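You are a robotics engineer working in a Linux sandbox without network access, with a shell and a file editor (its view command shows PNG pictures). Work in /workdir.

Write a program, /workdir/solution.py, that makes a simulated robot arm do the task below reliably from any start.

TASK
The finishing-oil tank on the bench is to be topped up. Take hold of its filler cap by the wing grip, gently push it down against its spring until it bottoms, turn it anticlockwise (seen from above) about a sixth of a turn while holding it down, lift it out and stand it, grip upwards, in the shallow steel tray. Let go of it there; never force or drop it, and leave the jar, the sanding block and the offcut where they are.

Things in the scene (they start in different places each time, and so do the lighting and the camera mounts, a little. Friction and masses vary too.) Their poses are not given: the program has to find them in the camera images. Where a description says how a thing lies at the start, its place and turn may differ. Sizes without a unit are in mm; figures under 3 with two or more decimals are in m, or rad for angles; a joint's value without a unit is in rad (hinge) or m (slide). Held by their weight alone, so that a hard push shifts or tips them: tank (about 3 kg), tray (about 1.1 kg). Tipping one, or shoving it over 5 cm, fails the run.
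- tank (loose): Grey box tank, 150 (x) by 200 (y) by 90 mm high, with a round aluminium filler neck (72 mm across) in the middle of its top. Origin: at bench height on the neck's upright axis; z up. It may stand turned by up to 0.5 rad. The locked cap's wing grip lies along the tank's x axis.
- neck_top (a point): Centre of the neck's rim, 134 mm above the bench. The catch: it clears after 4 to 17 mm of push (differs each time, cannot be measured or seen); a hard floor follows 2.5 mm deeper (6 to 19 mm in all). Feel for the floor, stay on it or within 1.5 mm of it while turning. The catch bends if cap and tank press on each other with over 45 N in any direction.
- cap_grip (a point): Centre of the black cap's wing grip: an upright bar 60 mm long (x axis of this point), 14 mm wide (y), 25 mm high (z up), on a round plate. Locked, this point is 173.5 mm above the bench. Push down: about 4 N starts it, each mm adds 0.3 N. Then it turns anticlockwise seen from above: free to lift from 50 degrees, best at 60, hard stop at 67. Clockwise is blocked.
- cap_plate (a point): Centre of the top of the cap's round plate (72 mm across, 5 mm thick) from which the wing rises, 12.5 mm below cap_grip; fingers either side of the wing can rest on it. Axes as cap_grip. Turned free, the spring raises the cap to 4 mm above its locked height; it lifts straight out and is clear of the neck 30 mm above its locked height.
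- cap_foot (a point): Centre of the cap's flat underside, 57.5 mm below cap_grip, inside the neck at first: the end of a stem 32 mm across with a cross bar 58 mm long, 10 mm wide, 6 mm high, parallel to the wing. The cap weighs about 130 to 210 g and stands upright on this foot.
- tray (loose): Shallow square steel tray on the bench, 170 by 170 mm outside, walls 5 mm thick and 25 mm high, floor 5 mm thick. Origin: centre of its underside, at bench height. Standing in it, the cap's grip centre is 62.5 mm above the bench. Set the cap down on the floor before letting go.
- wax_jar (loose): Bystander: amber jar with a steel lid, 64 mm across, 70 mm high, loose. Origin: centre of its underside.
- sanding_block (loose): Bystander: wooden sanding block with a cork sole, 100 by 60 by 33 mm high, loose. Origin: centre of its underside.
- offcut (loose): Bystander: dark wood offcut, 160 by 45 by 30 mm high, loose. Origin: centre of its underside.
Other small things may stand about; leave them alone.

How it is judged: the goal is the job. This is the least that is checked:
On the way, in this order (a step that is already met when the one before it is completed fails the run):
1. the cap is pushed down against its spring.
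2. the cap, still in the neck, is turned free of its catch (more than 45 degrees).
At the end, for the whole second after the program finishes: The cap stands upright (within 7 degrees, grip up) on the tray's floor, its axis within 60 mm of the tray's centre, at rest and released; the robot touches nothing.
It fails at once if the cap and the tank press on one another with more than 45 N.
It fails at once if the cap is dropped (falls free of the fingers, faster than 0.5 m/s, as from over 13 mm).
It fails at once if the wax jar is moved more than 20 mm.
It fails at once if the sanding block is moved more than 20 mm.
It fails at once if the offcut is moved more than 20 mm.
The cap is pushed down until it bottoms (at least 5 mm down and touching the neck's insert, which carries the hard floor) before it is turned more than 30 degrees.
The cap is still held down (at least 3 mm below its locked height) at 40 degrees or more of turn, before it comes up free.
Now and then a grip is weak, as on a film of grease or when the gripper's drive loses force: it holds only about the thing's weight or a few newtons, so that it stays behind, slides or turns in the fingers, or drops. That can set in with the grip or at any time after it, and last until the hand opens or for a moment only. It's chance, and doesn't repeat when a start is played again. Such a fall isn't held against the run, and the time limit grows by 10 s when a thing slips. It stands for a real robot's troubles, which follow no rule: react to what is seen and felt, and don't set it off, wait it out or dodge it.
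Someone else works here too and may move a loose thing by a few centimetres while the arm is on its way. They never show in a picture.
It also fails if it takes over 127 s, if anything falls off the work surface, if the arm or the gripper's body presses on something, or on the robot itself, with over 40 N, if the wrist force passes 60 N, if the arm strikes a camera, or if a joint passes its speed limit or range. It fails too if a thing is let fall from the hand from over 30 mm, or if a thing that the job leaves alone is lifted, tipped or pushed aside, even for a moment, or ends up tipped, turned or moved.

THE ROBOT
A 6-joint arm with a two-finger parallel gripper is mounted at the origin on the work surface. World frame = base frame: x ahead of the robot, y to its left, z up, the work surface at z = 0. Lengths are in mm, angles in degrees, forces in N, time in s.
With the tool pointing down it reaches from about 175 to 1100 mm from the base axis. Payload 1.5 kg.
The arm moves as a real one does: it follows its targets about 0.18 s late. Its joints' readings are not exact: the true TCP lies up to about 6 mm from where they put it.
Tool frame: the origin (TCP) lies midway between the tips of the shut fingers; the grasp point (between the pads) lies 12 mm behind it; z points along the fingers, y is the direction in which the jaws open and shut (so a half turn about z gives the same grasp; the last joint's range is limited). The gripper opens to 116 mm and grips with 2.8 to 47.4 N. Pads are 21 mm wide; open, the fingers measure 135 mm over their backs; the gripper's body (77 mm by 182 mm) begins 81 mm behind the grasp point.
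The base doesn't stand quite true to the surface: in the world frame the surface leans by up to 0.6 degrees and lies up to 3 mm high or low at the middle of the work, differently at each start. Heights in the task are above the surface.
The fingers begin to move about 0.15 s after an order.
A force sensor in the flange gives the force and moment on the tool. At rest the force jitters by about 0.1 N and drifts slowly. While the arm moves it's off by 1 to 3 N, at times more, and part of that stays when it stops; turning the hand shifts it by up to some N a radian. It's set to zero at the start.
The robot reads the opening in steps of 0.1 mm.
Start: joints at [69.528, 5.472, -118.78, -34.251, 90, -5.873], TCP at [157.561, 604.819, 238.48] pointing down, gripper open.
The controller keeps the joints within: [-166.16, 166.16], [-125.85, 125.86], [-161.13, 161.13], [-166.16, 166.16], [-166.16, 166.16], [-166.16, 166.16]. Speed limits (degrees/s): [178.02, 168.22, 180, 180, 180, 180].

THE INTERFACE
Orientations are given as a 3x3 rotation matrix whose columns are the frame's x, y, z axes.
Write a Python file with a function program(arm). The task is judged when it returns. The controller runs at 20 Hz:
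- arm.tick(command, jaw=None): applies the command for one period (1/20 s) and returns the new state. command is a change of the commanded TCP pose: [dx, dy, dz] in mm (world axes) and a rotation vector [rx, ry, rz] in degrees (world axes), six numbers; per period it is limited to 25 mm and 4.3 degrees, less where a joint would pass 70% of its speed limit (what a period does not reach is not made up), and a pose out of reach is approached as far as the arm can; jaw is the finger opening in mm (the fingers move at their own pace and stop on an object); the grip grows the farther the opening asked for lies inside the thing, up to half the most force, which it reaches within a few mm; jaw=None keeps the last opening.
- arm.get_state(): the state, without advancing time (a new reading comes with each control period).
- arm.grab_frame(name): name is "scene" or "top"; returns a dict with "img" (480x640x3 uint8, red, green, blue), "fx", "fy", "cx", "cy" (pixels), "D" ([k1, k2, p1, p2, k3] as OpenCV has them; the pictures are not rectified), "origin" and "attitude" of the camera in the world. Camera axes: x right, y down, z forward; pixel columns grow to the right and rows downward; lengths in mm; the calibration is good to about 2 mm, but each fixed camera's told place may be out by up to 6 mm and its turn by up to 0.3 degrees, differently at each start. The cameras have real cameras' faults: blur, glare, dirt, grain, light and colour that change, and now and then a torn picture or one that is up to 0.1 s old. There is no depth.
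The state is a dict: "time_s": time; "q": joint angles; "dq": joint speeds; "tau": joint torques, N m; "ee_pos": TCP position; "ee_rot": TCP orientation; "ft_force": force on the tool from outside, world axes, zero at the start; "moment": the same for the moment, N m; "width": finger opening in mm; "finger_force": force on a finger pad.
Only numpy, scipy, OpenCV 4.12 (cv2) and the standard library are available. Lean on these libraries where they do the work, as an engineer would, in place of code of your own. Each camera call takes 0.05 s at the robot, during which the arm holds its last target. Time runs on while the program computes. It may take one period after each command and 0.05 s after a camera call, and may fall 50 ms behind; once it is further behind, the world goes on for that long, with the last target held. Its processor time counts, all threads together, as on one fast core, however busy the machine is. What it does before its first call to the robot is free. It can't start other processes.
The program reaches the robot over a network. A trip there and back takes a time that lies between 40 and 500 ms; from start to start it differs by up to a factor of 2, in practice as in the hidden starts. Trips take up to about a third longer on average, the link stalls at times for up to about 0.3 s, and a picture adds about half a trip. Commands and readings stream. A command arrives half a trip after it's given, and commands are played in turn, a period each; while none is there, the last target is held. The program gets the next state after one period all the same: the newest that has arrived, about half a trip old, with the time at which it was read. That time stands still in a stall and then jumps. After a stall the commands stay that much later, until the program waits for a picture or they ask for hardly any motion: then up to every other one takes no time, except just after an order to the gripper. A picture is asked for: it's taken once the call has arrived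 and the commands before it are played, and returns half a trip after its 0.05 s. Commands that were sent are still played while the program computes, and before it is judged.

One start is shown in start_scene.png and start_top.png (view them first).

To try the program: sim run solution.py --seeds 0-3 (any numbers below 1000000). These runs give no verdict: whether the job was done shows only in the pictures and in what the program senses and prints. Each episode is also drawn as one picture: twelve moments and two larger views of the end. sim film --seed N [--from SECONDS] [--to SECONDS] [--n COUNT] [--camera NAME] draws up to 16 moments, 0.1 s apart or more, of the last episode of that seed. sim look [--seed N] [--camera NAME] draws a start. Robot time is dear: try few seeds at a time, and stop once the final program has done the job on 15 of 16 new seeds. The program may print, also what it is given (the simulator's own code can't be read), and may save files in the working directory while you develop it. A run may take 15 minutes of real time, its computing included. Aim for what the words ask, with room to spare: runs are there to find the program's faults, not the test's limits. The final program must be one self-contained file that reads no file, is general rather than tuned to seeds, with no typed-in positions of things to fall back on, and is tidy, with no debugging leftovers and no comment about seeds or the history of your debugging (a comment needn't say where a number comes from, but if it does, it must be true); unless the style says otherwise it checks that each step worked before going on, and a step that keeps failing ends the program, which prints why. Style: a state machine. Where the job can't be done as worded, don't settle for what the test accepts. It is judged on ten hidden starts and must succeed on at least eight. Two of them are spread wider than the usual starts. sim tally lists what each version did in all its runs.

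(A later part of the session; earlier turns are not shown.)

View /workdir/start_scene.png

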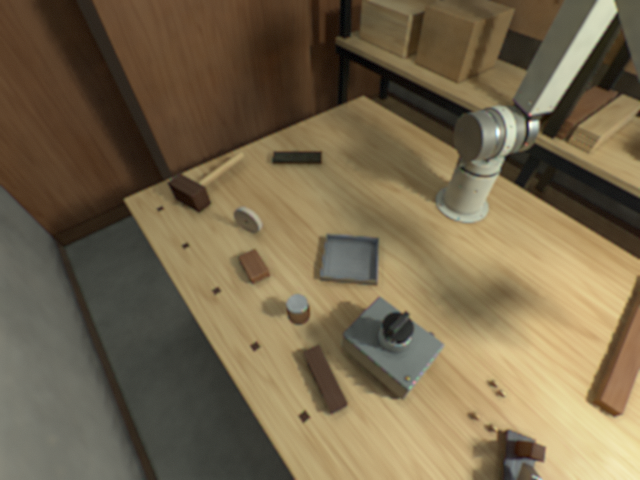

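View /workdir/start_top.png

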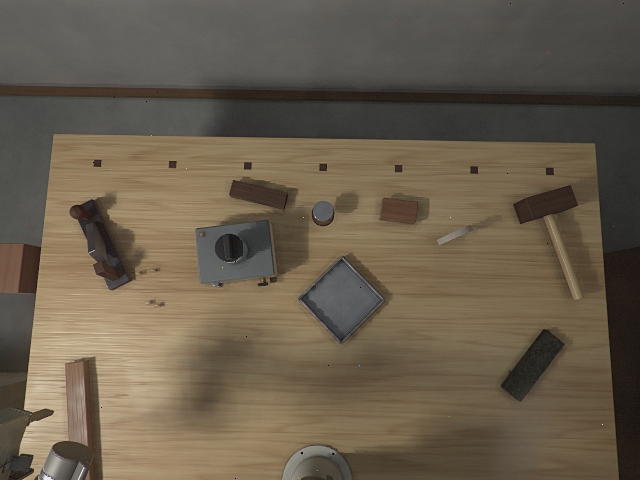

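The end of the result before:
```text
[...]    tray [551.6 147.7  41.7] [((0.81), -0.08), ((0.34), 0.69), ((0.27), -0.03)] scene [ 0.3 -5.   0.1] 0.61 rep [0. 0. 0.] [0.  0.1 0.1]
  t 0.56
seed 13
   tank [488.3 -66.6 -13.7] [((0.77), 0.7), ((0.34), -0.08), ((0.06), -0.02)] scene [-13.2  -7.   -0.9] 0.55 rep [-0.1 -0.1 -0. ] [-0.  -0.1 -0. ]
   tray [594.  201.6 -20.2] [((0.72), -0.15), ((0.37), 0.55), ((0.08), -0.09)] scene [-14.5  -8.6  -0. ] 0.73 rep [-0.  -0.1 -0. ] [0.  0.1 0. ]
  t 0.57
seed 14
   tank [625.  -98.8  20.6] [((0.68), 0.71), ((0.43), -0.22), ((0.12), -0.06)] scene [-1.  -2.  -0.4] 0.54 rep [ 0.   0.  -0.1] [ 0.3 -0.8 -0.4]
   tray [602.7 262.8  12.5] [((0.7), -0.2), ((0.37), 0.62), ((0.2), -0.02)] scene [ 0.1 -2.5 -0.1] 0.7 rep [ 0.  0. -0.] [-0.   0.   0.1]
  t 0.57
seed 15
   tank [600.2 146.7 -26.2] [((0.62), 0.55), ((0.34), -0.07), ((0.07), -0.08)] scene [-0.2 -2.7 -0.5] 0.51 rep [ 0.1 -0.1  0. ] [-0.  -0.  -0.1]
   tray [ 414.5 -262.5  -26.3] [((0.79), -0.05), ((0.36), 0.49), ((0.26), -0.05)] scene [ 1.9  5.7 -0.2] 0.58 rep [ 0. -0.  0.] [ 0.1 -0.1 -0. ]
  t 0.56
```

```bash
cd /workdir; cat > exp1_body.py <<'E'
import pickle
LOG=[];FR=[]
class R:
    def __init__(s,arm):
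        s.arm=arm; s.st=arm.get_state(); s.p=np.array(s.st['ee_pos']); r=s.st['ee_rot']; s.yaw=np.degrees(np.arctan2(r[1][0],r[0][0])); s.jaw=116; s.tag=''
    def tick(s,d=(0,0,0),dy=0,jaw=None):
        s.st=s.arm.tick([*d,0,0,dy],jaw); s.p=s.p+d; s.yaw+=dy
        if jaw is not None: s.jaw=jaw
        LOG.append(dict(s.st,p=s.p.copy(),yaw=s.yaw,jaw=s.jaw,tag=s.tag))
    def wait(s,t,jaw=None):
        for i in range(int(t*20)): s.tick(jaw=jaw)
    def move(s,p,yaw,v=200,jaw=None):
        d=np.array(p)-s.p; dy=yaw-s.yaw
        n=int(max(np.linalg.norm(d)/v,abs(dy)/45,0.4)*20)+1
        u=np.diff((1-np.cos(np.linspace(0,np.pi,n+1)))/2)
        for k in u: s.tick(d*k,dy*k,jaw)
    def F(s): return np.mean([l['ft_force'] for l in LOG[-5:]],0)
    def snap(s): FR.append((s.tag,s.arm.grab_frame('top'),s.arm.grab_frame('scene')))
def program(arm):
  try:
    r=R(arm)
    T,S=View(arm.grab_frame('top')),View(arm.grab_frame('scene')); Z=[np.zeros(3)]
    c=[fit_box([T],Z,TANK,p,12,4) for p in box_candidates(T,TANK,np.arange(-48,49,6),3)]
    p=max(c,key=lambda r:r[1]+cap_darkness(T,r[0][:2]))[0]; ps,_=fit_box([S],Z,TANK,p,28,4)
    xy=(0.6*p+0.4*ps)[:2]; yaw=p[2]; print(p,ps)
    cy=yaw+90 if yaw<0 else yaw-90
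    r.tag='go'; r.move([*xy,230],cy,jaw=100); r.wait(1); r.snap()
    r.tag='down'; r.move([*xy,172],cy,v=40); r.wait(1); r.snap()
    for (yy,w0,w1) in((cy,90,55),(yaw,44,9)):
        if yy==yaw:
            r.tag='re'; r.wait(.7,jaw=90); r.move([*r.p[:2],205],cy); r.move(r.p,yaw,jaw=w0); r.move([*r.p[:2],172],yaw,v=40)
        r.wait(1,jaw=w0); f0=r.F(); r.tag='close'; w=w0
        ax=turn(yy)[:,1]
        while w>w1:
            f=(r.st['ft_force']-f0)@ax
            if abs(f)<2: w-=0.25
            r.tick(ax*np.clip(0.03*f,-.25,.25)*(abs(f)>.5),0,w)
            if r.st['time_s']>60: return
        r.wait(1)
    r.tag='grip'; r.wait(1,jaw=0); f0=r.F(); r.tag='push'
    for i in range(500):
        r.tick(np.array([0,0,-.1]))
        if (r.st['ft_force']-f0)[2]>15: break
    r.tag='hold'; r.wait(1.5); r.snap()
    r.tag='turn'
    for i in range(120): r.tick(dy=.5)
    r.wait(1); r.tag='lift'
    for i in range(200):
        r.tick(np.array([0,0,.3]))
        if (r.st['ft_force']-f0)[2]<-10: break
    r.wait(1); r.snap()
  finally:
    pickle.dump((LOG,FR),open('exp.pkl','wb'))
E
cat vis.py exp1_body.py > exp1.py; sim run exp1.py --seeds 2
cat > show.py <<'E'
import pickle,sys,numpy as np
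L,FR=pickle.load(open(sys.argv[1],'rb'))[:2]
k=int(sys.argv[2]); tags=sys.argv[3:]
np.set_printoptions(precision=2,suppress=True,linewidth=200,floatmode='fixed')
for l in L[::k]:
    if tags and l['tag'] not in tags: continue
    r=l['ee_rot']; y=np.degrees(np.arctan2(r[1][0],r[0][0]))
    print(f"{l['time_s']:.2f} {l['tag']} cmd",l['p'],f"{l['yaw']:.1f} err",l['ee_pos']-l['p'],f"{y:.1f} F",l['ft_force'],'M',l['moment'],f"jaw {l['jaw']:.1f} {l['width']:.1f} ff {l['finger_force']:.1f}")
E
python3 show.py exp.pkl 6
```

```text
seed 2: ran (68.9 s, 0.24 s of it while the program computed)
  peaks (forces smoothed over 0.04 s; joint_speed as a share of its limit): {'wrist_N': 38.23, 'joint_speed': 0.38}
  printed:
    [534.93096716 234.12277907 -23.19092213] [526.96753902 238.07912712 -23.22859483]
seed 2 drawn, picture: /workdir/pics/film_19_2.png
1 run
1.11 go cmd [157.71 604.05 237.67] 75.4 err [-0.32  0.32  0.01] 75.4 F [ 0.11 -0.00 -0.11] M [ 0.01 -0.00 -0.01] jaw 100.0 116.0 ff 0.0
1.35 go cmd [173.27 588.73 237.35] 75.0 err [-15.87  15.63   0.33] 75.4 F [0.08 0.03 0.04] M [-0.01 -0.00  0.00] jaw 100.0 116.0 ff 0.0
1.72 go cmd [210.26 552.30 236.60] 74.2 err [-50.43  50.86   1.60] 75.5 F [-0.76  0.25 -0.90] M [ 0.04  0.02 -0.00] jaw 100.0 101.0 ff 0.0
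1.99 go cmd [264.07 499.31 235.49] 73.0 err [-83.15  82.08   2.17] 74.9 F [-1.36  0.87 -0.77] M [0.02 0.01 0.00] jaw 100.0 100.0 ff 0.0
2.31 go cmd [327.94 436.41 234.18] 71.5 err [-102.02  101.23    3.01] 73.8 F [0.23 0.56 0.16] M [ 0.00  0.01 -0.00] jaw 100.0 100.0 ff 0.0
2.61 go cmd [393.90 371.45 232.83] 70.0 err [-110.82  109.79    3.26] 72.5 F [-0.59  0.40 -0.35] M [ 0.01  0.01 -0.01] jaw 100.0 100.0 ff 0.0
2.92 go cmd [453.69 312.58 231.60] 68.6 err [-103.91  102.72    3.14] 71.0 F [-0.44  0.84 -0.35] M [ 0.00  0.01 -0.00] jaw 100.0 100.0 ff 0.0
3.22 go cmd [499.81 267.15 230.66] 67.5 err [-86.91  83.54   3.61] 69.4 F [ 0.05 -2.24 -0.24] M [ 0.01 -0.01 -0.01] jaw 100.0 100.0 ff 0.0
3.48 go cmd [526.51 240.86 230.11] 66.9 err [-68.07  59.93   0.34] 68.3 F [-1.16 -0.42  0.01] M [-0.01 -0.03 -0.01] jaw 100.0 100.0 ff 0.0
3.82 go cmd [531.75 235.71 230.00] 66.8 err [-25.02  19.44   0.24] 67.2 F [-0.76  0.28  0.93] M [-0.02 -0.02  0.00] jaw 100.0 100.0 ff 0.0
4.11 go cmd [531.75 235.71 230.00] 66.8 err [-2.79  2.54  0.57] 66.8 F [ 0.34 -0.67  0.55] M [-0.02 -0.02 -0.00] jaw 100.0 100.0 ff 0.0
4.41 go cmd [531.75 235.71 230.00] 66.8 err [-0.35  0.83  0.74] 66.9 F [ 0.18 -0.30  0.92] M [0.00 0.00 0.00] jaw 100.0 100.0 ff 0.0
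4.69 go cmd [531.75 235.71 230.00] 66.8 err [-0.11  0.91  0.79] 66.9 F [ 0.41 -0.02  1.18] M [-0.01  0.00 -0.00] jaw 100.0 100.0 ff 0.0
6.11 down cmd [531.75 235.71 224.09] 66.8 err [0.25 0.27 6.72] 66.8 F [ 0.62 -0.00  0.72] M [-0.01 -0.02  0.00] jaw 100.0 100.0 ff 0.0
6.41 down cmd [531.75 235.71 208.76] 66.8 err [ 0.82  0.46 21.89] 66.8 F [ 0.15 -0.23  0.37] M [-0.01 -0.00  0.00] jaw 100.0 100.0 ff 0.0
6.72 down cmd [531.75 235.71 190.27] 66.8 err [ 3.95  1.46 34.08] 66.8 F [ 1.21  0.02 -0.85] M [0.01 0.00 0.00] jaw 100.0 100.0 ff 0.0
7.02 down cmd [531.75 235.71 176.15] 66.8 err [ 0.62  0.40 27.44] 66.8 F [ 0.26 -0.97  0.73] M [ 0.00 -0.01 -0.02] jaw 100.0 100.0 ff 0.0
7.29 down cmd [531.75 235.71 172.00] 66.8 err [ 0.44  0.33 16.52] 66.8 F [-0.74 -1.07  0.92] M [ 0.00 -0.01 -0.01] jaw 100.0 100.0 ff 0.0
7.61 down cmd [531.75 235.71 172.00] 66.8 err [0.13 0.23 3.21] 66.8 F [ 0.19 -0.75  0.99] M [ 0.00 -0.00 -0.00] jaw 100.0 100.0 ff 0.0
7.86 down cmd [531.75 235.71 172.00] 66.8 err [0.28 0.28 0.99] 66.8 F [-0.46 -0.73 -0.10] M [ 0.00  0.01 -0.01] jaw 100.0 100.0 ff 0.0
8.19 down cmd [531.75 235.71 172.00] 66.8 err [0.38 0.32 1.07] 66.8 F [ 0.16 -0.57 -0.48] M [ 0.01  0.00 -0.01] jaw 100.0 100.0 ff 0.0
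9.48 down cmd [531.75 235.71 172.00] 66.8 err [0.27 0.29 0.51] 66.8 F [ 0.13 -0.61 -0.07] M [ 0.01  0.00 -0.01] jaw 90.0 100.0 ff 0.0
9.81 down cmd [531.75 235.71 172.00] 66.8 err [0.28 0.27 0.51] 66.8 F [ 0.33 -0.56 -0.28] M [ 0.01  0.00 -0.01] jaw 90.0 95.5 ff 0.0
10.09 down cmd [531.75 235.71 172.00] 66.8 err [0.28 0.28 0.52] 66.8 F [ 0.35 -0.91  0.01] M [ 0.01  0.01 -0.01] jaw 90.0 90.0 ff 0.0
10.36 close cmd [531.75 235.71 172.00] 66.8 err [0.28 0.28 0.53] 66.8 F [ 0.50 -0.93 -0.10] M [ 0.01  0.01 -0.02] jaw 89.2 90.0 ff 0.0
10.67 close cmd [531.75 235.71 172.00] 66.8 err [0.27 0.28 0.51] 66.8 F [ 0.38 -0.75 -0.28] M [ 0.01  0.02 -0.00] jaw 87.8 90.0 ff 0.0
11.02 close cmd [531.75 235.71 172.00] 66.8 err [0.28 0.29 0.53] 66.8 F [ 0.14 -0.87 -0.11] M [ 0.01  0.01 -0.01] jaw 86.2 88.9 ff 0.0
11.26 close cmd [531.75 235.71 172.00] 66.8 err [0.28 0.29 0.54] 66.8 F [ 0.36 -0.86 -0.03] M [ 0.00  0.02 -0.01] jaw 84.8 87.6 ff 0.0
11.61 close cmd [531.75 235.71 172.00] 66.8 err [0.28 0.28 0.53] 66.8 F [ 0.16 -0.65  0.01] M [ 0.01  0.01 -0.01] jaw 83.2 85.9 ff 0.0
11.88 close cmd [531.75 235.71 172.00] 66.8 err [0.27 0.28 0.51] 66.8 F [ 0.52 -0.80 -0.01] M [ 0.01 -0.00 -0.01] jaw 81.8 84.6 ff 0.0
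12.20 close cmd [531.75 235.71 172.00] 66.8 err [0.28 0.28 0.52] 66.8 F [ 0.16 -0.79 -0.06] M [ 0.01  0.00 -0.01] jaw 80.2 82.9 ff 0.0
12.44 close cmd [531.75 235.71 172.00] 66.8 err [0.28 0.28 0.52] 66.8 F [ 0.47 -0.97 -0.29] M [ 0.01  0.01 -0.02] jaw 78.8 81.7 ff 0.0
12.77 close cmd [531.75 235.71 172.00] 66.8 err [0.27 0.29 0.51] 66.8 F [ 0.37 -0.84 -0.06] M [ 0.01  0.01 -0.01] jaw 77.2 80.2 ff 0.0
13.11 close cmd [531.75 235.71 172.00] 66.8 err [0.29 0.27 0.53] 66.8 F [ 0.55 -1.08  0.04] M [ 0.00  0.01 -0.01] jaw 75.8 78.4 ff 0.0
13.42 close cmd [531.75 235.71 172.00] 66.8 err [0.28 0.28 0.52] 66.8 F [ 0.17 -1.02 -0.12] M [ 0.02  0.02 -0.02] jaw 74.2 76.9 ff 0.0
13.71 close cmd [531.75 235.71 172.00] 66.8 err [0.27 0.28 0.51] 66.8 F [ 0.13 -0.89 -0.02] M [ 0.02  0.01 -0.01] jaw 72.8 75.4 ff 0.0
14.02 close cmd [531.75 235.71 172.00] 66.8 err [0.28 0.28 0.52] 66.8 F [ 0.30 -1.14 -0.04] M [ 0.01  0.01 -0.01] jaw 71.2 73.9 ff 0.0
14.32 close cmd [531.75 235.71 172.00] 66.8 err [0.28 0.29 0.52] 66.8 F [ 0.39 -0.71  0.10] M [ 0.01  0.01 -0.01] jaw 69.8 72.4 ff 0.0
14.60 close cmd [531.75 235.71 172.00] 66.8 err [0.28 0.29 0.52] 66.8 F [ 0.50 -0.94 -0.23] M [ 0.00  0.00 -0.01] jaw 68.2 70.9 ff 0.0
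14.90 close cmd [531.75 235.71 172.00] 66.8 err [0.28 0.29 0.52] 66.8 F [ 0.42 -0.80 -0.03] M [ 0.01  0.01 -0.01] jaw 66.8 69.5 ff 0.0
15.22 close cmd [531.75 235.71 172.00] 66.8 err [0.27 0.27 0.51] 66.8 F [ 0.41 -1.10 -0.06] M [ 0.01  0.02 -0.01] jaw 65.2 67.9 ff 0.0
15.44 close cmd [531.75 235.71 172.00] 66.8 err [0.28 0.28 0.52] 66.8 F [ 0.50 -0.76 -0.01] M [ 0.00  0.01 -0.01] jaw 63.8 66.7 ff 0.0
15.78 close cmd [531.75 235.71 172.00] 66.8 err [0.28 0.29 0.52] 66.8 F [ 0.42 -0.80 -0.04] M [ 0.02  0.01 -0.01] jaw 62.2 65.0 ff 0.0
16.12 close cmd [531.70 235.73 172.00] 66.8 err [-0.30  0.11 -0.05] 66.8 F [-1.21 -0.15  2.02] M [ 0.13  0.31 -0.01] jaw 60.8 63.4 ff 0.7
16.34 close cmd [531.41 235.85 172.00] 66.8 err [-0.01 -0.02 -0.04] 66.8 F [-1.24 -0.32  1.70] M [ 0.12  0.30 -0.02] jaw 59.2 62.3 ff 0.7
16.72 close cmd [531.14 235.97 172.00] 66.8 err [ 0.26 -0.13 -0.05] 66.8 F [-0.94 -0.01  1.67] M [ 0.12  0.31 -0.02] jaw 57.8 60.4 ff 0.7
17.02 close cmd [530.91 236.06 172.00] 66.8 err [ 0.50 -0.23 -0.04] 66.8 F [-0.93 -0.10  1.93] M [ 0.12  0.30 -0.01] jaw 56.2 59.6 ff 23.7
17.30 close cmd [530.70 236.15 172.00] 66.8 err [ 0.71 -0.33 -0.03] 66.8 F [-1.24 -0.04  1.79] M [ 0.11  0.30 -0.00] jaw 55.0 59.6 ff 23.7
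17.59 close cmd [530.70 236.15 172.00] 66.8 err [ 0.69 -0.26 -0.03] 66.8 F [ 0.41 -1.10  1.20] M [-0.05  0.03 -0.01] jaw 55.0 59.6 ff 23.7
17.91 close cmd [530.70 236.15 172.00] 66.8 err [ 0.28  0.31 -0.01] 66.8 F [ 1.15 -1.89 -0.69] M [-0.23 -0.26 -0.01] jaw 55.0 59.6 ff 23.7
18.18 close cmd [530.70 236.15 172.00] 66.8 err [-0.27  0.28  0.03] 66.8 F [ 2.51 -1.07 -3.76] M [-0.07 -0.48  0.01] jaw 55.0 59.6 ff 23.7
18.50 re cmd [530.70 236.15 172.00] 66.8 err [-0.44  0.23  0.03] 66.8 F [ 2.70 -0.47 -5.03] M [-0.06 -0.59  0.03] jaw 90.0 59.6 ff 23.7
18.82 re cmd [530.70 236.15 172.00] 66.8 err [-0.44  0.28  0.30] 66.8 F [ 0.24 -0.02  0.39] M [-0.00  0.02  0.00] jaw 90.0 64.9 ff 0.0
18.97 re cmd [530.70 236.15 180.25] 66.8 err [-0.35  0.30 -7.59] 66.8 F [0.21 0.22 0.40] M [-0.00  0.01  0.00] jaw 90.0 83.5 ff 0.0
19.42 re cmd [530.70 236.15 205.00] 66.8 err [ -0.37   0.31 -32.34] 66.8 F [0.10 0.05 0.35] M [ 0.00 -0.00 -0.00] jaw 90.0 90.0 ff 0.0
19.68 re cmd [530.70 236.15 205.00] 62.1 err [ -4.68  -1.08 -26.25] 66.8 F [-0.24 -0.84 -1.43] M [ 0.00  0.04 -0.01] jaw 44.0 90.0 ff 0.0
20.01 re cmd [530.70 236.15 205.00] 49.1 err [0.58 0.62 1.47] 66.4 F [ 0.03 -0.71 -0.77] M [0.01 0.02 0.01] jaw 44.0 85.6 ff 0.0
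20.31 re cmd [530.70 236.15 205.00] 30.4 err [-0.07  0.40  0.99] 60.2 F [ 0.13 -0.88 -0.01] M [ 0.01  0.01 -0.00] jaw 44.0 48.1 ff 0.0
20.56 re cmd [530.70 236.15 205.00] 9.9 err [-0.08  0.40  0.99] 48.9 F [-0.02 -0.23 -0.48] M [ 0.01  0.01 -0.01] jaw 44.0 44.0 ff 0.0
20.92 re cmd [530.70 236.15 205.00] -8.1 err [-0.07  0.40  0.99] 26.5 F [-0.48 -0.47  0.63] M [-0.00 -0.01 -0.01] jaw 44.0 44.0 ff 0.0
21.19 re cmd [530.70 236.15 205.00] -19.9 err [-0.08  0.39  0.98] 8.0 F [-2.55 -0.97 -0.13] M [ 0.00 -0.02 -0.04] jaw 44.0 44.0 ff 0.0
21.51 re cmd [530.70 236.15 204.72] -23.2 err [-0.09  0.39  1.27] -10.1 F [-1.14 -0.79 -0.08] M [-0.00 -0.02 -0.03] jaw 44.0 44.0 ff 0.0
21.81 re cmd [530.70 236.15 193.02] -23.2 err [-0.08  0.38 12.96] -20.6 F [-1.60 -1.39 -0.71] M [-0.00 -0.02 -0.02] jaw 44.0 44.0 ff 0.0
22.04 re cmd [530.70 236.15 176.31] -23.2 err [-0.08  0.40 29.68] -23.0 F [-1.58 -1.89 -0.76] M [ 0.01 -0.02 -0.02] jaw 44.0 44.0 ff 0.0
22.40 re cmd [530.70 236.15 172.00] -23.2 err [ 3.11  1.41 23.08] -23.2 F [-1.56 -2.01  1.25] M [-0.00 -0.02 -0.01] jaw 44.0 44.0 ff 0.0
22.68 re cmd [530.70 236.15 172.00] -23.2 err [0.13 0.47 4.69] -23.2 F [-1.89 -1.33 -0.20] M [-0.00 -0.02 -0.03] jaw 44.0 44.0 ff 0.0
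22.98 re cmd [530.70 236.15 172.00] -23.2 err [0.34 0.53 1.11] -23.2 F [-1.89 -0.47  0.62] M [-0.02 -0.02 -0.02] jaw 44.0 44.0 ff 0.0
23.27 re cmd [530.70 236.15 172.00] -23.2 err [0.24 0.49 1.00] -23.2 F [-2.17 -0.77  0.78] M [-0.02 -0.01 -0.02] jaw 44.0 44.0 ff 0.0
23.62 close cmd [530.70 236.15 172.00] -23.2 err [0.20 0.48 0.96] -23.2 F [-2.02 -0.73  0.91] M [-0.02 -0.01 -0.02] jaw 42.5 44.0 ff 0.0
23.89 close cmd [530.70 236.15 172.00] -23.2 err [0.20 0.48 0.97] -23.2 F [-2.12 -0.75  1.03] M [-0.02 -0.01 -0.02] jaw 41.0 43.6 ff 0.0
24.18 close cmd [530.70 236.15 172.00] -23.2 err [0.18 0.46 0.85] -23.2 F [-1.75 -0.39  1.08] M [-0.03 -0.00 -0.03] jaw 39.5 42.4 ff 0.0
24.51 close cmd [530.70 236.15 172.00] -23.2 err [0.10 0.45 0.42] -23.2 F [-1.86 -0.93  0.85] M [-0.03 -0.02 -0.02] jaw 38.0 40.7 ff 0.0
24.79 close cmd [530.70 236.15 172.00] -23.2 err [0.09 0.45 0.41] -23.2 F [-1.86 -0.96  1.08] M [-0.01 -0.01 -0.02] jaw 36.5 39.2 ff 0.0
25.06 close cmd [530.70 236.15 172.00] -23.2 err [0.09 0.45 0.42] -23.2 F [-1.86 -0.94  0.99] M [-0.02 -0.01 -0.01] jaw 35.0 37.9 ff 0.0
25.41 close cmd [530.70 236.15 172.00] -23.2 err [0.10 0.45 0.42] -23.2 F [-2.08 -0.81  0.88] M [-0.02 -0.02 -0.02] jaw 33.5 36.2 ff 0.0
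25.70 close cmd [530.70 236.15 172.00] -23.2 err [0.09 0.44 0.41] -23.2 F [-2.16 -0.75  0.92] M [-0.02 -0.02 -0.02] jaw 32.0 34.8 ff 0.0
26.02 close cmd [530.70 236.15 172.00] -23.2 err [0.09 0.44 0.41] -23.2 F [-1.90 -1.04  1.15] M [-0.02 -0.01 -0.03] jaw 30.5 33.2 ff 0.0
26.30 close cmd [530.70 236.15 172.00] -23.2 err [0.09 0.46 0.41] -23.2 F [-1.89 -0.90  1.12] M [-0.02 -0.02 -0.01] jaw 29.0 31.8 ff 0.0
26.59 close cmd [530.70 236.14 172.00] -23.2 err [0.10 0.46 0.42] -23.2 F [-2.19 -1.66  1.42] M [-0.16  0.06 -0.03] jaw 27.5 30.4 ff 0.3
26.92 close cmd [530.60 235.92 172.00] -23.2 err [0.20 0.66 0.42] -23.2 F [-2.47 -2.15  1.80] M [-0.22  0.05 -0.02] jaw 26.0 28.9 ff 0.5
27.19 close cmd [530.50 235.67 172.00] -23.2 err [0.32 0.90 0.43] -23.2 F [-2.13 -2.32  1.64] M [-0.25  0.04 -0.02] jaw 24.5 27.6 ff 0.5
27.50 close cmd [530.38 235.41 172.00] -23.2 err [0.43 1.17 0.43] -23.2 F [-2.27 -2.25  1.76] M [-0.25  0.02 -0.02] jaw 23.0 26.0 ff 0.5
27.78 close cmd [530.28 235.16 172.00] -23.2 err [-0.15  1.19 -0.22] -23.2 F [-1.71 -2.17  1.62] M [-0.27 -0.03 -0.02] jaw 21.8 24.6 ff 0.5
28.12 close cmd [530.19 234.95 172.00] -23.2 err [-0.18  1.36 -0.34] -23.2 F [-1.93 -2.14  1.44] M [-0.26 -0.02 -0.02] jaw 20.2 22.9 ff 0.5
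28.36 close cmd [530.10 234.74 172.00] -23.2 err [-0.09  1.56 -0.33] -23.1 F [-2.00 -1.97  1.45] M [-0.27 -0.01 -0.02] jaw 18.8 22.0 ff 0.5
28.71 close cmd [530.02 234.55 172.00] -23.2 err [-0.59  1.58  0.13] -23.1 F [-1.30 -2.75 -0.21] M [-0.24  0.03 -0.01] jaw 17.2 20.3 ff 0.5
29.02 close cmd [529.93 234.36 172.00] -23.2 err [-0.08  1.00  0.53] -23.2 F [-2.85 -1.44 -0.33] M [-0.14  0.23 -0.02] jaw 15.8 18.7 ff 0.5
29.27 close cmd [529.84 234.15 172.00] -23.2 err [0.46 0.89 0.86] -23.2 F [-2.81 -2.04 -0.30] M [-0.15  0.20 -0.02] jaw 14.2 17.4 ff 0.5
29.61 close cmd [529.73 233.89 172.00] -23.2 err [0.70 0.98 1.06] -23.2 F [-3.14 -1.90 -0.62] M [-0.17  0.20 -0.03] jaw 12.8 15.7 ff 0.5
29.84 close cmd [529.62 233.62 172.00] -23.2 err [0.78 1.10 1.11] -23.2 F [-3.08 -2.02  0.56] M [-0.20  0.12 -0.03] jaw 11.2 14.6 ff 2.6
30.18 close cmd [529.47 233.28 172.00] -23.2 err [0.76 1.10 1.16] -23.2 F [-2.68 -2.03  1.61] M [-0.26  0.07 -0.05] jaw 10.8 14.0 ff 23.4
30.52 close cmd [529.37 233.03 172.00] -23.2 err [0.74 1.15 1.15] -23.2 F [-2.51 -1.65  2.55] M [-0.10 -0.01 -0.04] jaw 9.2 14.0 ff 23.3
30.63 close cmd [529.35 233.00 172.00] -23.2 err [0.71 1.07 1.15] -23.2 F [-2.77 -1.41  2.63] M [-0.03 -0.06 -0.04] jaw 9.0 14.0 ff 23.3
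31.11 close cmd [529.35 233.00 172.00] -23.2 err [0.48 0.72 1.12] -23.2 F [-1.34 -0.72  3.57] M [ 0.21 -0.21 -0.02] jaw 9.0 14.0 ff 23.1
31.41 close cmd [529.35 233.00 172.00] -23.2 err [0.38 0.63 1.03] -23.2 F [-1.25 -0.15  3.53] M [ 0.27 -0.26 -0.02] jaw 9.0 13.9 ff 23.1
31.72 grip cmd [529.35 233.00 172.00] -23.2 err [0.33 0.61 0.97] -23.2 F [-1.02 -0.09  3.41] M [ 0.30 -0.29 -0.03] jaw 0.0 13.9 ff 23.1
31.97 grip cmd [529.35 233.00 172.00] -23.2 err [0.31 0.58 0.95] -23.2 F [-1.32  0.20  3.54] M [ 0.31 -0.30 -0.03] jaw 0.0 13.9 ff 23.1
32.30 grip cmd [529.35 233.00 172.00] -23.2 err [0.29 0.59 0.95] -23.2 F [-0.98  0.06  3.44] M [ 0.31 -0.30 -0.03] jaw 0.0 13.9 ff 23.1
32.58 push cmd [529.35 233.00 171.90] -23.2 err [0.31 0.58 1.05] -23.2 F [-1.14 -0.06  3.44] M [ 0.32 -0.31 -0.02] jaw 0.0 13.9 ff 23.1
32.89 push cmd [529.35 233.00 171.30] -23.2 err [0.29 0.59 1.63] -23.2 F [-1.10 -0.02  3.56] M [ 0.32 -0.31 -0.02] jaw 0.0 13.9 ff 23.1
33.22 push cmd [529.35 233.00 170.70] -23.2 err [0.28 0.16 2.12] -23.2 F [-2.75 -4.27  3.63] M [-0.71  0.32 -0.08] jaw 0.0 13.9 ff 23.8
33.52 push cmd [529.35 233.00 170.10] -23.2 err [-0.38 -0.43  1.97] -23.2 F [-2.47 -3.30  4.04] M [-0.67  0.16 -0.07] jaw 0.0 13.9 ff 23.7
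33.82 push cmd [529.35 233.00 169.50] -23.2 err [-0.10 -0.21  2.79] -23.2 F [-3.03 -3.42  3.08] M [-0.76  0.28 -0.09] jaw 0.0 13.9 ff 23.8
34.10 push cmd [529.35 233.00 168.90] -23.2 err [0.19 0.08 2.01] -23.2 F [-2.63 -3.56  4.35] M [-0.73  0.34 -0.07] jaw 0.0 13.9 ff 23.8
34.41 push cmd [529.35 233.00 168.30] -23.2 err [0.46 0.22 1.97] -23.2 F [-3.02 -3.57  4.34] M [-0.71  0.36 -0.07] jaw 0.0 13.9 ff 23.8
34.71 push cmd [529.35 233.00 167.70] -23.2 err [0.69 0.31 2.12] -23.2 F [-3.22 -3.96  4.31] M [-0.72  0.36 -0.09] jaw 0.0 13.9 ff 23.8
35.02 push cmd [529.35 233.00 167.10] -23.2 err [0.41 0.18 1.86] -23.2 F [-3.41 -4.00  4.48] M [-0.75  0.24 -0.07] jaw 0.0 13.9 ff 23.8
35.32 push cmd [529.35 233.00 166.50] -23.2 err [0.36 0.19 1.82] -23.2 F [-2.63 -4.00  5.13] M [-0.78  0.27 -0.08] jaw 0.0 13.9 ff 23.8
35.57 push cmd [529.35 233.00 165.90] -23.2 err [0.38 0.19 1.97] -23.2 F [-3.20 -4.19  4.84] M [-0.77  0.28 -0.07] jaw 0.0 13.9 ff 23.8
35.92 push cmd [529.35 233.00 165.30] -23.2 err [0.41 0.20 1.93] -23.2 F [-2.53 -3.96  5.22] M [-0.78  0.30 -0.07] jaw 0.0 13.9 ff 23.8
36.18 push cmd [529.35 233.00 164.70] -23.2 err [0.45 0.22 2.05] -23.2 F [-3.04 -3.67  5.44] M [-0.79  0.32 -0.08] jaw 0.0 13.9 ff 23.8
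36.45 push cmd [529.35 233.00 164.10] -23.2 err [0.48 0.22 2.15] -23.2 F [-3.62 -3.99  5.80] M [-0.78  0.34 -0.08] jaw 0.0 13.9 ff 23.8
36.80 push cmd [529.35 233.00 163.50] -23.2 err [0.50 0.22 2.07] -23.2 F [-3.12 -4.19  5.89] M [-0.83  0.33 -0.07] jaw 0.0 13.9 ff 23.8
37.12 push cmd [529.35 233.00 162.90] -23.2 err [0.45 0.20 1.99] -23.2 F [-2.93 -3.95  6.17] M [-0.89  0.33 -0.08] jaw 0.0 14.0 ff 23.8
37.39 push cmd [529.35 233.00 162.30] -23.2 err [0.39 0.16 1.99] -23.2 F [-3.14 -3.81  6.37] M [-0.96  0.36 -0.09] jaw 0.0 14.0 ff 23.8
37.59 push cmd [529.35 233.00 161.70] -23.2 err [0.34 0.15 2.14] -23.2 F [-3.12 -4.61  6.62] M [-1.01  0.39 -0.07] jaw 0.0 14.0 ff 23.8
38.02 push cmd [529.35 233.00 161.10] -23.2 err [0.22 0.10 1.87] -23.2 F [-3.11 -4.96  6.86] M [-1.09  0.41 -0.09] jaw 0.0 14.2 ff 23.8
38.32 push cmd [529.35 233.00 160.50] -23.2 err [0.13 0.05 1.68] -23.2 F [-3.72 -5.32  6.57] M [-1.15  0.45 -0.10] jaw 0.0 14.2 ff 23.8
38.60 push cmd [529.35 233.00 159.90] -23.2 err [0.05 0.02 1.63] -23.2 F [-3.64 -5.21  6.47] M [-1.22  0.48 -0.10] jaw 0.0 14.2 ff 23.8
38.88 push cmd [529.35 233.00 159.30] -23.2 err [-0.03 -0.01  1.64] -23.2 F [-3.56 -5.59  6.68] M [-1.28  0.50 -0.10] jaw 0.0 14.2 ff 23.8
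39.20 push cmd [529.35 233.00 158.70] -23.2 err [-0.15 -0.06  1.45] -23.2 F [-3.99 -5.58  6.21] M [-1.36  0.53 -0.12] jaw 0.0 14.2 ff 23.8
39.51 push cmd [529.35 233.00 158.10] -23.2 err [-0.23 -0.11  1.34] -23.2 F [-3.80 -6.67  5.59] M [-1.42  0.55 -0.12] jaw 0.0 14.3 ff 23.8
39.81 push cmd [529.35 233.00 157.50] -23.2 err [-0.31 -0.14  1.31] -23.2 F [-4.47 -6.58  5.85] M [-1.48  0.58 -0.13] jaw 0.0 14.3 ff 23.8
40.12 push cmd [529.35 233.00 156.90] -23.2 err [-0.41 -0.18  1.19] -23.2 F [-4.73 -7.05  5.61] M [-1.55  0.61 -0.14] jaw 0.0 14.3 ff 23.8
40.38 push cmd [529.35 233.00 156.30] -23.2 err [-0.49 -0.21  1.17] -23.2 F [-4.30 -7.29  5.37] M [-1.60  0.63 -0.13] jaw 0.0 14.3 ff 23.8
40.70 push cmd [529.35 233.00 155.70] -23.2 err [-0.63 -0.26  0.96] -23.2 F [-5.07 -7.27  5.42] M [-1.69  0.66 -0.14] jaw 0.0 14.3 ff 23.8
41.02 push cmd [529.35 233.00 155.10] -23.2 err [-0.69 -0.30  0.91] -23.2 F [-4.66 -7.31  5.42] M [-1.76  0.69 -0.15] jaw 0.0 14.3 ff 23.8
41.27 push cmd [529.35 233.00 154.50] -23.2 err [-0.77 -0.34  0.91] -23.2 F [-4.68 -7.86  5.43] M [-1.81  0.71 -0.15] jaw 0.0 14.3 ff 23.8
41.58 push cmd [529.35 233.00 153.90] -23.2 err [-0.96 -0.38  0.74] -23.2 F [-5.71 -8.17  6.04] M [-1.90  1.00 -0.15] jaw 0.0 14.3 ff 23.8
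41.90 push cmd [529.35 233.00 153.30] -23.2 err [-0.78 -0.35  0.95] -23.2 F [-6.87 -8.59  6.78] M [-1.99  1.15 -0.18] jaw 0.0 14.3 ff 23.9
42.20 push cmd [529.35 233.00 152.70] -23.2 err [-0.65 -0.30  1.12] -23.2 F [-7.25 -8.88  7.29] M [-2.07  1.29 -0.19] jaw 0.0 14.4 ff 24.0
42.51 push cmd [529.35 233.00 152.10] -23.2 err [-0.79 -0.37  0.92] -23.2 F [-6.28 -8.85  8.41] M [-2.05  1.10 -0.16] jaw 0.0 14.3 ff 23.9
42.77 push cmd [529.35 233.00 151.50] -23.2 err [-0.78 -0.37  1.03] -23.2 F [-6.80 -8.99  8.37] M [-2.06  1.11 -0.16] jaw 0.0 14.3 ff 23.9
43.08 push cmd [529.35 233.00 150.90] -23.2 err [-0.77 -0.36  1.05] -23.2 F [-7.05 -9.19  8.63] M [-2.08  1.12 -0.15] jaw 0.0 14.3 ff 23.9
43.42 push cmd [529.35 233.00 150.30] -23.2 err [-0.71 -0.34  1.04] -23.2 F [-6.44 -9.28  8.63] M [-2.13  1.11 -0.13] jaw 0.0 14.3 ff 23.9
43.70 push cmd [529.35 233.00 149.70] -23.2 err [-0.65 -0.34  1.19] -23.2 F [-6.66 -9.70  9.21] M [-2.18  1.11 -0.11] jaw 0.0 14.3 ff 23.8
44.01 push cmd [529.35 233.00 149.10] -23.2 err [-0.53 -0.40  1.07] -23.2 F [ -5.60 -10.31   8.38] M [-2.22  0.92  0.02] jaw 0.0 14.3 ff 23.7
44.32 push cmd [529.35 233.00 148.50] -23.2 err [-0.39 -0.38  1.49] -23.2 F [ -6.44 -10.70   9.35] M [-2.35  1.09  0.03] jaw 0.0 14.3 ff 23.7
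44.61 push cmd [529.35 233.00 147.90] -23.2 err [-0.23 -0.37  1.52] -23.2 F [ -7.09 -11.55   9.73] M [-2.47  1.24  0.03] jaw 0.0 14.3 ff 23.8
44.89 push cmd [529.35 233.00 147.30] -23.2 err [-0.34 -0.43  1.44] -23.2 F [ -6.95 -10.55  10.28] M [-2.42  1.06  0.01] jaw 0.0 14.3 ff 23.7
45.20 push cmd [529.35 233.00 146.70] -23.2 err [-0.33 -0.44  1.45] -23.2 F [ -7.03 -10.84  10.48] M [-2.48  1.11  0.02] jaw 0.0 14.3 ff 23.7
45.49 push cmd [529.35 233.00 146.10] -23.2 err [-0.16 -0.45  1.76] -23.2 F [ -8.57 -11.66  13.25] M [-2.65  1.52  0.01] jaw 0.0 14.3 ff 23.8
45.81 push cmd [529.35 233.00 145.50] -23.2 err [ 0.20 -0.42  2.29] -23.2 F [-10.97 -13.07  17.98] M [-2.98  2.14  0.02] jaw 0.0 14.3 ff 23.9
46.07 hold cmd [529.35 233.00 145.40] -23.2 err [ 0.51 -0.41  2.36] -23.2 F [-14.09 -14.99  22.93] M [-3.27  2.82  0.03] jaw 0.0 14.4 ff 24.1
46.42 hold cmd [529.35 233.00 145.40] -23.2 err [ 0.74 -0.35  2.34] -23.2 F [-17.67 -15.96  27.74] M [-3.55  3.66  0.00] jaw 0.0 14.4 ff 24.2
46.71 hold cmd [529.35 233.00 145.40] -23.2 err [ 0.74 -0.35  2.35] -23.2 F [-17.58 -15.89  27.98] M [-3.56  3.67  0.01] jaw 0.0 14.4 ff 24.2
47.01 hold cmd [529.35 233.00 145.40] -23.2 err [ 0.74 -0.34  2.34] -23.2 F [-17.48 -15.85  27.74] M [-3.55  3.66 -0.00] jaw 0.0 14.4 ff 24.2
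47.31 hold cmd [529.35 233.00 145.40] -23.2 err [ 0.76 -0.34  2.35] -23.2 F [-17.34 -15.75  27.62] M [-3.55  3.67  0.00] jaw 0.0 14.4 ff 24.2
48.56 turn cmd [529.35 233.00 145.40] -20.7 err [ 0.75 -0.34  2.35] -23.2 F [-17.64 -15.97  27.91] M [-3.55  3.67  0.01] jaw 0.0 14.4 ff 24.2
48.93 turn cmd [529.35 233.00 145.40] -17.7 err [ 0.74 -0.35  2.34] -22.6 F [-17.57 -15.57  27.08] M [-3.54  3.66 -0.07] jaw 0.0 14.4 ff 24.2
49.23 turn cmd [529.35 233.00 145.40] -14.7 err [ 0.70 -0.34  2.31] -20.0 F [-18.72 -15.83  27.13] M [-3.49  3.83 -0.19] jaw 0.0 14.4 ff 24.1
49.53 turn cmd [529.35 233.00 145.40] -11.7 err [ 0.70 -0.33  2.31] -17.0 F [-18.92 -16.20  27.62] M [-3.52  3.98 -0.20] jaw 0.0 14.4 ff 24.1
49.81 turn cmd [529.35 233.00 145.40] -8.7 err [ 0.69 -0.34  2.29] -14.3 F [-19.82 -15.42  27.85] M [-3.55  4.09 -0.21] jaw 0.0 14.4 ff 24.0
50.12 turn cmd [529.35 233.00 145.40] -5.7 err [ 0.68 -0.34  2.30] -11.1 F [-20.38 -16.55  28.74] M [-3.60  4.25 -0.22] jaw 0.0 14.3 ff 24.0
50.42 turn cmd [529.35 233.00 145.40] -2.7 err [ 0.73 -0.32  2.33] -8.2 F [-17.71 -14.57  27.21] M [-3.35  3.50 -0.21] jaw 0.0 14.4 ff 23.9
50.71 turn cmd [529.35 233.00 145.40] 0.3 err [ 0.73 -0.31  2.34] -5.3 F [-17.61 -15.47  26.92] M [-3.35  3.66 -0.20] jaw 0.0 14.3 ff 23.9
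50.98 turn cmd [529.35 233.00 145.40] 3.3 err [ 0.81 -0.28  2.38] -2.6 F [-15.51 -13.87  24.45] M [-3.14  3.10 -0.19] jaw 0.0 14.4 ff 23.8
51.32 turn cmd [529.35 233.00 145.40] 6.3 err [ 0.80 -0.28  2.38] 0.8 F [-16.63 -13.77  24.75] M [-3.19  3.32 -0.20] jaw 0.0 14.3 ff 23.9
51.63 turn cmd [529.35 233.00 145.40] 9.3 err [ 0.79 -0.27  2.37] 4.0 F [-17.52 -14.90  27.09] M [-3.22  3.54 -0.20] jaw 0.0 14.3 ff 23.8
51.93 turn cmd [529.35 233.00 145.40] 12.3 err [ 0.81 -0.26  2.38] 7.0 F [-15.47 -13.44  24.29] M [-3.01  3.03 -0.20] jaw 0.0 14.3 ff 23.7
52.17 turn cmd [529.35 233.00 145.40] 15.3 err [ 0.81 -0.27  2.39] 9.4 F [-14.99 -13.05  25.64] M [-3.09  3.22 -0.20] jaw 0.0 14.3 ff 23.7
52.52 turn cmd [529.35 233.00 145.40] 18.3 err [ 0.87 -0.22  2.43] 12.9 F [-14.58 -13.34  23.83] M [-2.91  2.98 -0.20] jaw 0.0 14.3 ff 23.6
52.83 turn cmd [529.35 233.00 145.40] 21.3 err [ 0.87 -0.23  2.44] 16.0 F [-16.52 -14.60  24.10] M [-2.99  3.14 -0.22] jaw 0.0 14.2 ff 23.6
53.13 turn cmd [529.35 233.00 145.40] 24.3 err [ 0.89 -0.22  2.46] 19.0 F [-13.96 -12.72  23.81] M [-2.83  2.76 -0.19] jaw 0.0 14.2 ff 23.6
53.43 turn cmd [529.35 233.00 145.40] 27.3 err [ 0.89 -0.23  2.45] 22.0 F [-14.27 -12.93  22.69] M [-2.89  2.87 -0.18] jaw 0.0 14.2 ff 23.6
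53.73 turn cmd [529.35 233.00 145.40] 30.3 err [ 0.87 -0.22  2.44] 24.9 F [-15.37 -13.36  24.80] M [-2.95  3.16 -0.23] jaw 0.0 14.2 ff 23.5
54.02 turn cmd [529.35 233.00 145.40] 33.3 err [ 0.96 -0.21  2.48] 27.9 F [-13.84 -13.34  23.76] M [-2.89  2.78 -0.19] jaw 0.0 14.0 ff 23.6
54.32 turn cmd [529.35 233.00 145.40] 36.3 err [ 1.03 -0.17  2.54] 30.8 F [-12.97 -13.41  22.07] M [-2.74  2.59 -0.19] jaw 0.0 14.0 ff 23.5
54.62 turn cmd [529.35 233.00 145.40] 36.8 err [ 1.04 -0.16  2.55] 33.9 F [-11.92 -12.72  21.59] M [-2.59  2.41 -0.17] jaw 0.0 14.0 ff 23.5
54.92 turn cmd [529.35 233.00 145.40] 36.8 err [ 1.02 -0.17  2.53] 36.4 F [-12.76 -12.73  20.93] M [-2.64  2.44 -0.19] jaw 0.0 14.0 ff 23.5
55.22 turn cmd [529.35 233.00 145.40] 36.8 err [ 1.03 -0.15  2.55] 36.7 F [-12.89 -12.63  21.33] M [-2.60  2.46 -0.19] jaw 0.0 14.0 ff 23.5
55.53 lift cmd [529.35 233.00 146.30] 36.8 err [ 1.04 -0.16  1.65] 36.8 F [-12.63 -12.54  21.46] M [-2.60  2.46 -0.18] jaw 0.0 14.0 ff 23.5
55.82 lift cmd [529.35 233.00 148.10] 36.8 err [ 1.03 -0.16 -0.15] 36.8 F [-12.90 -12.68  21.60] M [-2.60  2.45 -0.17] jaw 0.0 14.0 ff 23.5
56.09 lift cmd [529.35 233.00 149.90] 36.8 err [ 1.02 -0.17 -1.97] 36.8 F [-12.74 -12.45  21.38] M [-2.60  2.45 -0.17] jaw 0.0 14.0 ff 23.5
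56.41 lift cmd [529.35 233.00 151.70] 36.8 err [ 1.03 -0.16 -3.76] 36.8 F [-12.85 -12.42  21.39] M [-2.60  2.46 -0.18] jaw 0.0 14.0 ff 23.5
56.67 lift cmd [529.35 233.00 153.50] 36.8 err [ 0.86 -0.21 -5.54] 36.8 F [ -8.07 -10.67  16.70] M [-2.24  1.40 -0.14] jaw 0.0 14.0 ff 23.5
57.02 lift cmd [529.35 233.00 155.30] 36.8 err [ 0.09 -0.31 -6.80] 36.8 F [-0.44 -5.64  6.62] M [-1.01 -0.13 -0.04] jaw 0.0 13.9 ff 23.5
57.32 lift cmd [529.35 233.00 157.10] 36.8 err [-0.50 -0.26 -7.31] 36.8 F [ 0.00 -4.91  6.37] M [-0.76 -0.20 -0.03] jaw 0.0 13.9 ff 23.5
57.62 lift cmd [529.35 233.00 158.90] 36.8 err [-1.05 -0.23 -7.78] 36.8 F [ 0.29 -2.92  5.63] M [-0.50 -0.33 -0.02] jaw 0.0 13.9 ff 23.4
57.93 lift cmd [529.35 233.00 160.70] 36.8 err [-1.65 -0.24 -8.22] 36.8 F [ 0.76 -2.40  5.74] M [-0.28 -0.42 -0.02] jaw 0.0 13.9 ff 23.4
58.23 lift cmd [529.35 233.00 162.50] 36.8 err [-2.25 -0.37 -8.76] 36.8 F [ 1.05 -1.40  5.10] M [-0.18 -0.51 -0.01] jaw 0.0 13.9 ff 23.5
58.49 lift cmd [529.35 233.00 164.30] 36.8 err [-2.75 -0.53 -9.52] 36.8 F [ 1.45 -1.95  4.75] M [-0.14 -0.63 -0.03] jaw 0.0 13.9 ff 23.5
58.80 lift cmd [529.35 233.00 166.10] 36.8 err [-1.86 -0.19 -6.38] 36.8 F [-2.22 -1.25  3.32] M [-0.15  0.16 -0.02] jaw 0.0 13.9 ff 23.5
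59.13 lift cmd [529.35 233.00 167.90] 36.8 err [-0.61  0.12 -3.77] 36.8 F [-1.90 -2.81  1.29] M [-0.60  0.28 -0.01] jaw 0.0 13.9 ff 23.5
59.38 lift cmd [529.35 233.00 169.70] 36.8 err [-0.26  0.13 -3.67] 36.8 F [-1.24 -3.00 -1.55] M [-0.53  0.14 -0.01] jaw 0.0 13.9 ff 23.5
59.72 lift cmd [529.35 233.00 171.50] 36.8 err [-0.11  0.12 -3.37] 36.8 F [-1.60 -2.41 -2.29] M [-0.42  0.17 -0.01] jaw 0.0 13.9 ff 23.5
60.03 lift cmd [529.35 233.00 173.30] 36.8 err [ 0.19  0.16 -2.90] 36.8 F [-1.14 -2.49 -2.90] M [-0.46  0.17 -0.01] jaw 0.0 13.9 ff 23.5
60.33 lift cmd [529.35 233.00 175.10] 36.8 err [ 0.22  0.18 -2.86] 36.8 F [-2.59 -2.67 -2.81] M [-0.38  0.23 -0.03] jaw 0.0 13.9 ff 23.5
60.63 lift cmd [529.35 233.00 176.90] 36.8 err [ 0.21  0.23 -2.85] 36.8 F [-1.81 -2.17 -2.25] M [-0.27  0.33 -0.02] jaw 0.0 13.9 ff 23.5
60.90 lift cmd [529.35 233.00 178.70] 36.8 err [ 0.24  0.23 -3.03] 36.8 F [-2.13 -1.94 -2.55] M [-0.25  0.34 -0.03] jaw 0.0 13.9 ff 23.5
61.19 lift cmd [529.35 233.00 180.50] 36.8 err [ 0.29  0.24 -3.04] 36.8 F [-2.30 -2.49 -2.48] M [-0.22  0.32 -0.03] jaw 0.0 13.9 ff 23.5
61.51 lift cmd [529.35 233.00 182.30] 36.8 err [ 0.05  0.73 -2.96] 36.8 F [-1.69 -2.38 -2.39] M [-0.24  0.35 -0.02] jaw 0.0 13.9 ff 23.5
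61.82 lift cmd [529.35 233.00 184.10] 36.8 err [ 0.70  0.96 -2.29] 36.8 F [-1.40 -0.87 -2.16] M [ 0.01 -0.01 -0.03] jaw 0.0 13.9 ff 23.5
62.13 lift cmd [529.35 233.00 185.90] 36.8 err [ 0.13  0.78 -2.73] 36.8 F [-0.78 -0.56 -2.21] M [ 0.01  0.00 -0.00] jaw 0.0 13.9 ff 23.5
62.41 lift cmd [529.35 233.00 187.70] 36.8 err [ 0.10  0.67 -2.92] 36.8 F [-0.22 -0.97 -2.35] M [ 0.01  0.01 -0.01] jaw 0.0 13.9 ff 23.5
62.67 lift cmd [529.35 233.00 189.50] 36.8 err [ 0.09  0.66 -3.14] 36.8 F [-0.67 -1.25 -1.99] M [ 0.01  0.00 -0.02] jaw 0.0 13.9 ff 23.5
63.02 lift cmd [529.35 233.00 191.30] 36.8 err [ 0.08  0.67 -2.85] 36.8 F [-0.32 -0.56 -2.68] M [ 0.00 -0.01 -0.01] jaw 0.0 13.9 ff 23.5
63.33 lift cmd [529.35 233.00 193.10] 36.8 err [ 0.08  0.66 -2.80] 36.8 F [ 0.24 -0.31 -2.33] M [ 0.01 -0.01 -0.00] jaw 0.0 13.9 ff 23.5
63.62 lift cmd [529.35 233.00 194.90] 36.8 err [ 0.07  0.65 -2.91] 36.8 F [ 0.34 -1.58 -2.42] M [ 0.02  0.01 -0.01] jaw 0.0 13.9 ff 23.5
63.92 lift cmd [529.35 233.00 196.70] 36.8 err [ 0.08  0.65 -2.85] 36.8 F [-0.09 -0.95 -2.29] M [ 0.01  0.00 -0.01] jaw 0.0 13.9 ff 23.5
64.21 lift cmd [529.35 233.00 198.50] 36.8 err [ 0.06  0.66 -2.97] 36.8 F [-0.77 -0.86 -2.40] M [ 0.02 -0.00 -0.02] jaw 0.0 13.9 ff 23.5
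64.50 lift cmd [529.35 233.00 200.30] 36.8 err [ 0.08  0.66 -3.01] 36.8 F [ 0.13 -1.35 -2.42] M [ 0.02 -0.00 -0.01] jaw 0.0 13.9 ff 23.5
64.83 lift cmd [529.35 233.00 202.10] 36.8 err [ 0.07  0.66 -2.81] 36.8 F [-0.15 -1.35 -1.86] M [ 0.01 -0.01 -0.02] jaw 0.0 13.9 ff 23.5
65.13 lift cmd [529.35 233.00 203.90] 36.8 err [ 0.06  0.65 -2.82] 36.8 F [-0.50 -1.35 -2.41] M [ 0.02  0.00 -0.01] jaw 0.0 13.9 ff 23.5
65.43 lift cmd [529.35 233.00 205.40] 36.8 err [ 0.07  0.66 -2.50] 36.8 F [-1.03 -0.64 -2.26] M [ 0.01  0.00 -0.02] jaw 0.0 13.9 ff 23.5
65.72 lift cmd [529.35 233.00 205.40] 36.8 err [ 0.07  0.67 -0.75] 36.8 F [-0.46 -0.95 -2.84] M [ 0.02  0.00 -0.02] jaw 0.0 13.9 ff 23.5
66.03 lift cmd [529.35 233.00 205.40] 36.8 err [0.13 0.69 0.81] 36.8 F [-0.51 -0.61 -3.17] M [ 0.03  0.01 -0.01] jaw 0.0 13.9 ff 23.5
66.33 lift cmd [529.35 233.00 205.40] 36.8 err [0.33 0.12 0.83] 36.8 F [-0.53 -0.49 -3.06] M [ 0.01  0.00 -0.01] jaw 0.0 13.9 ff 23.5
```

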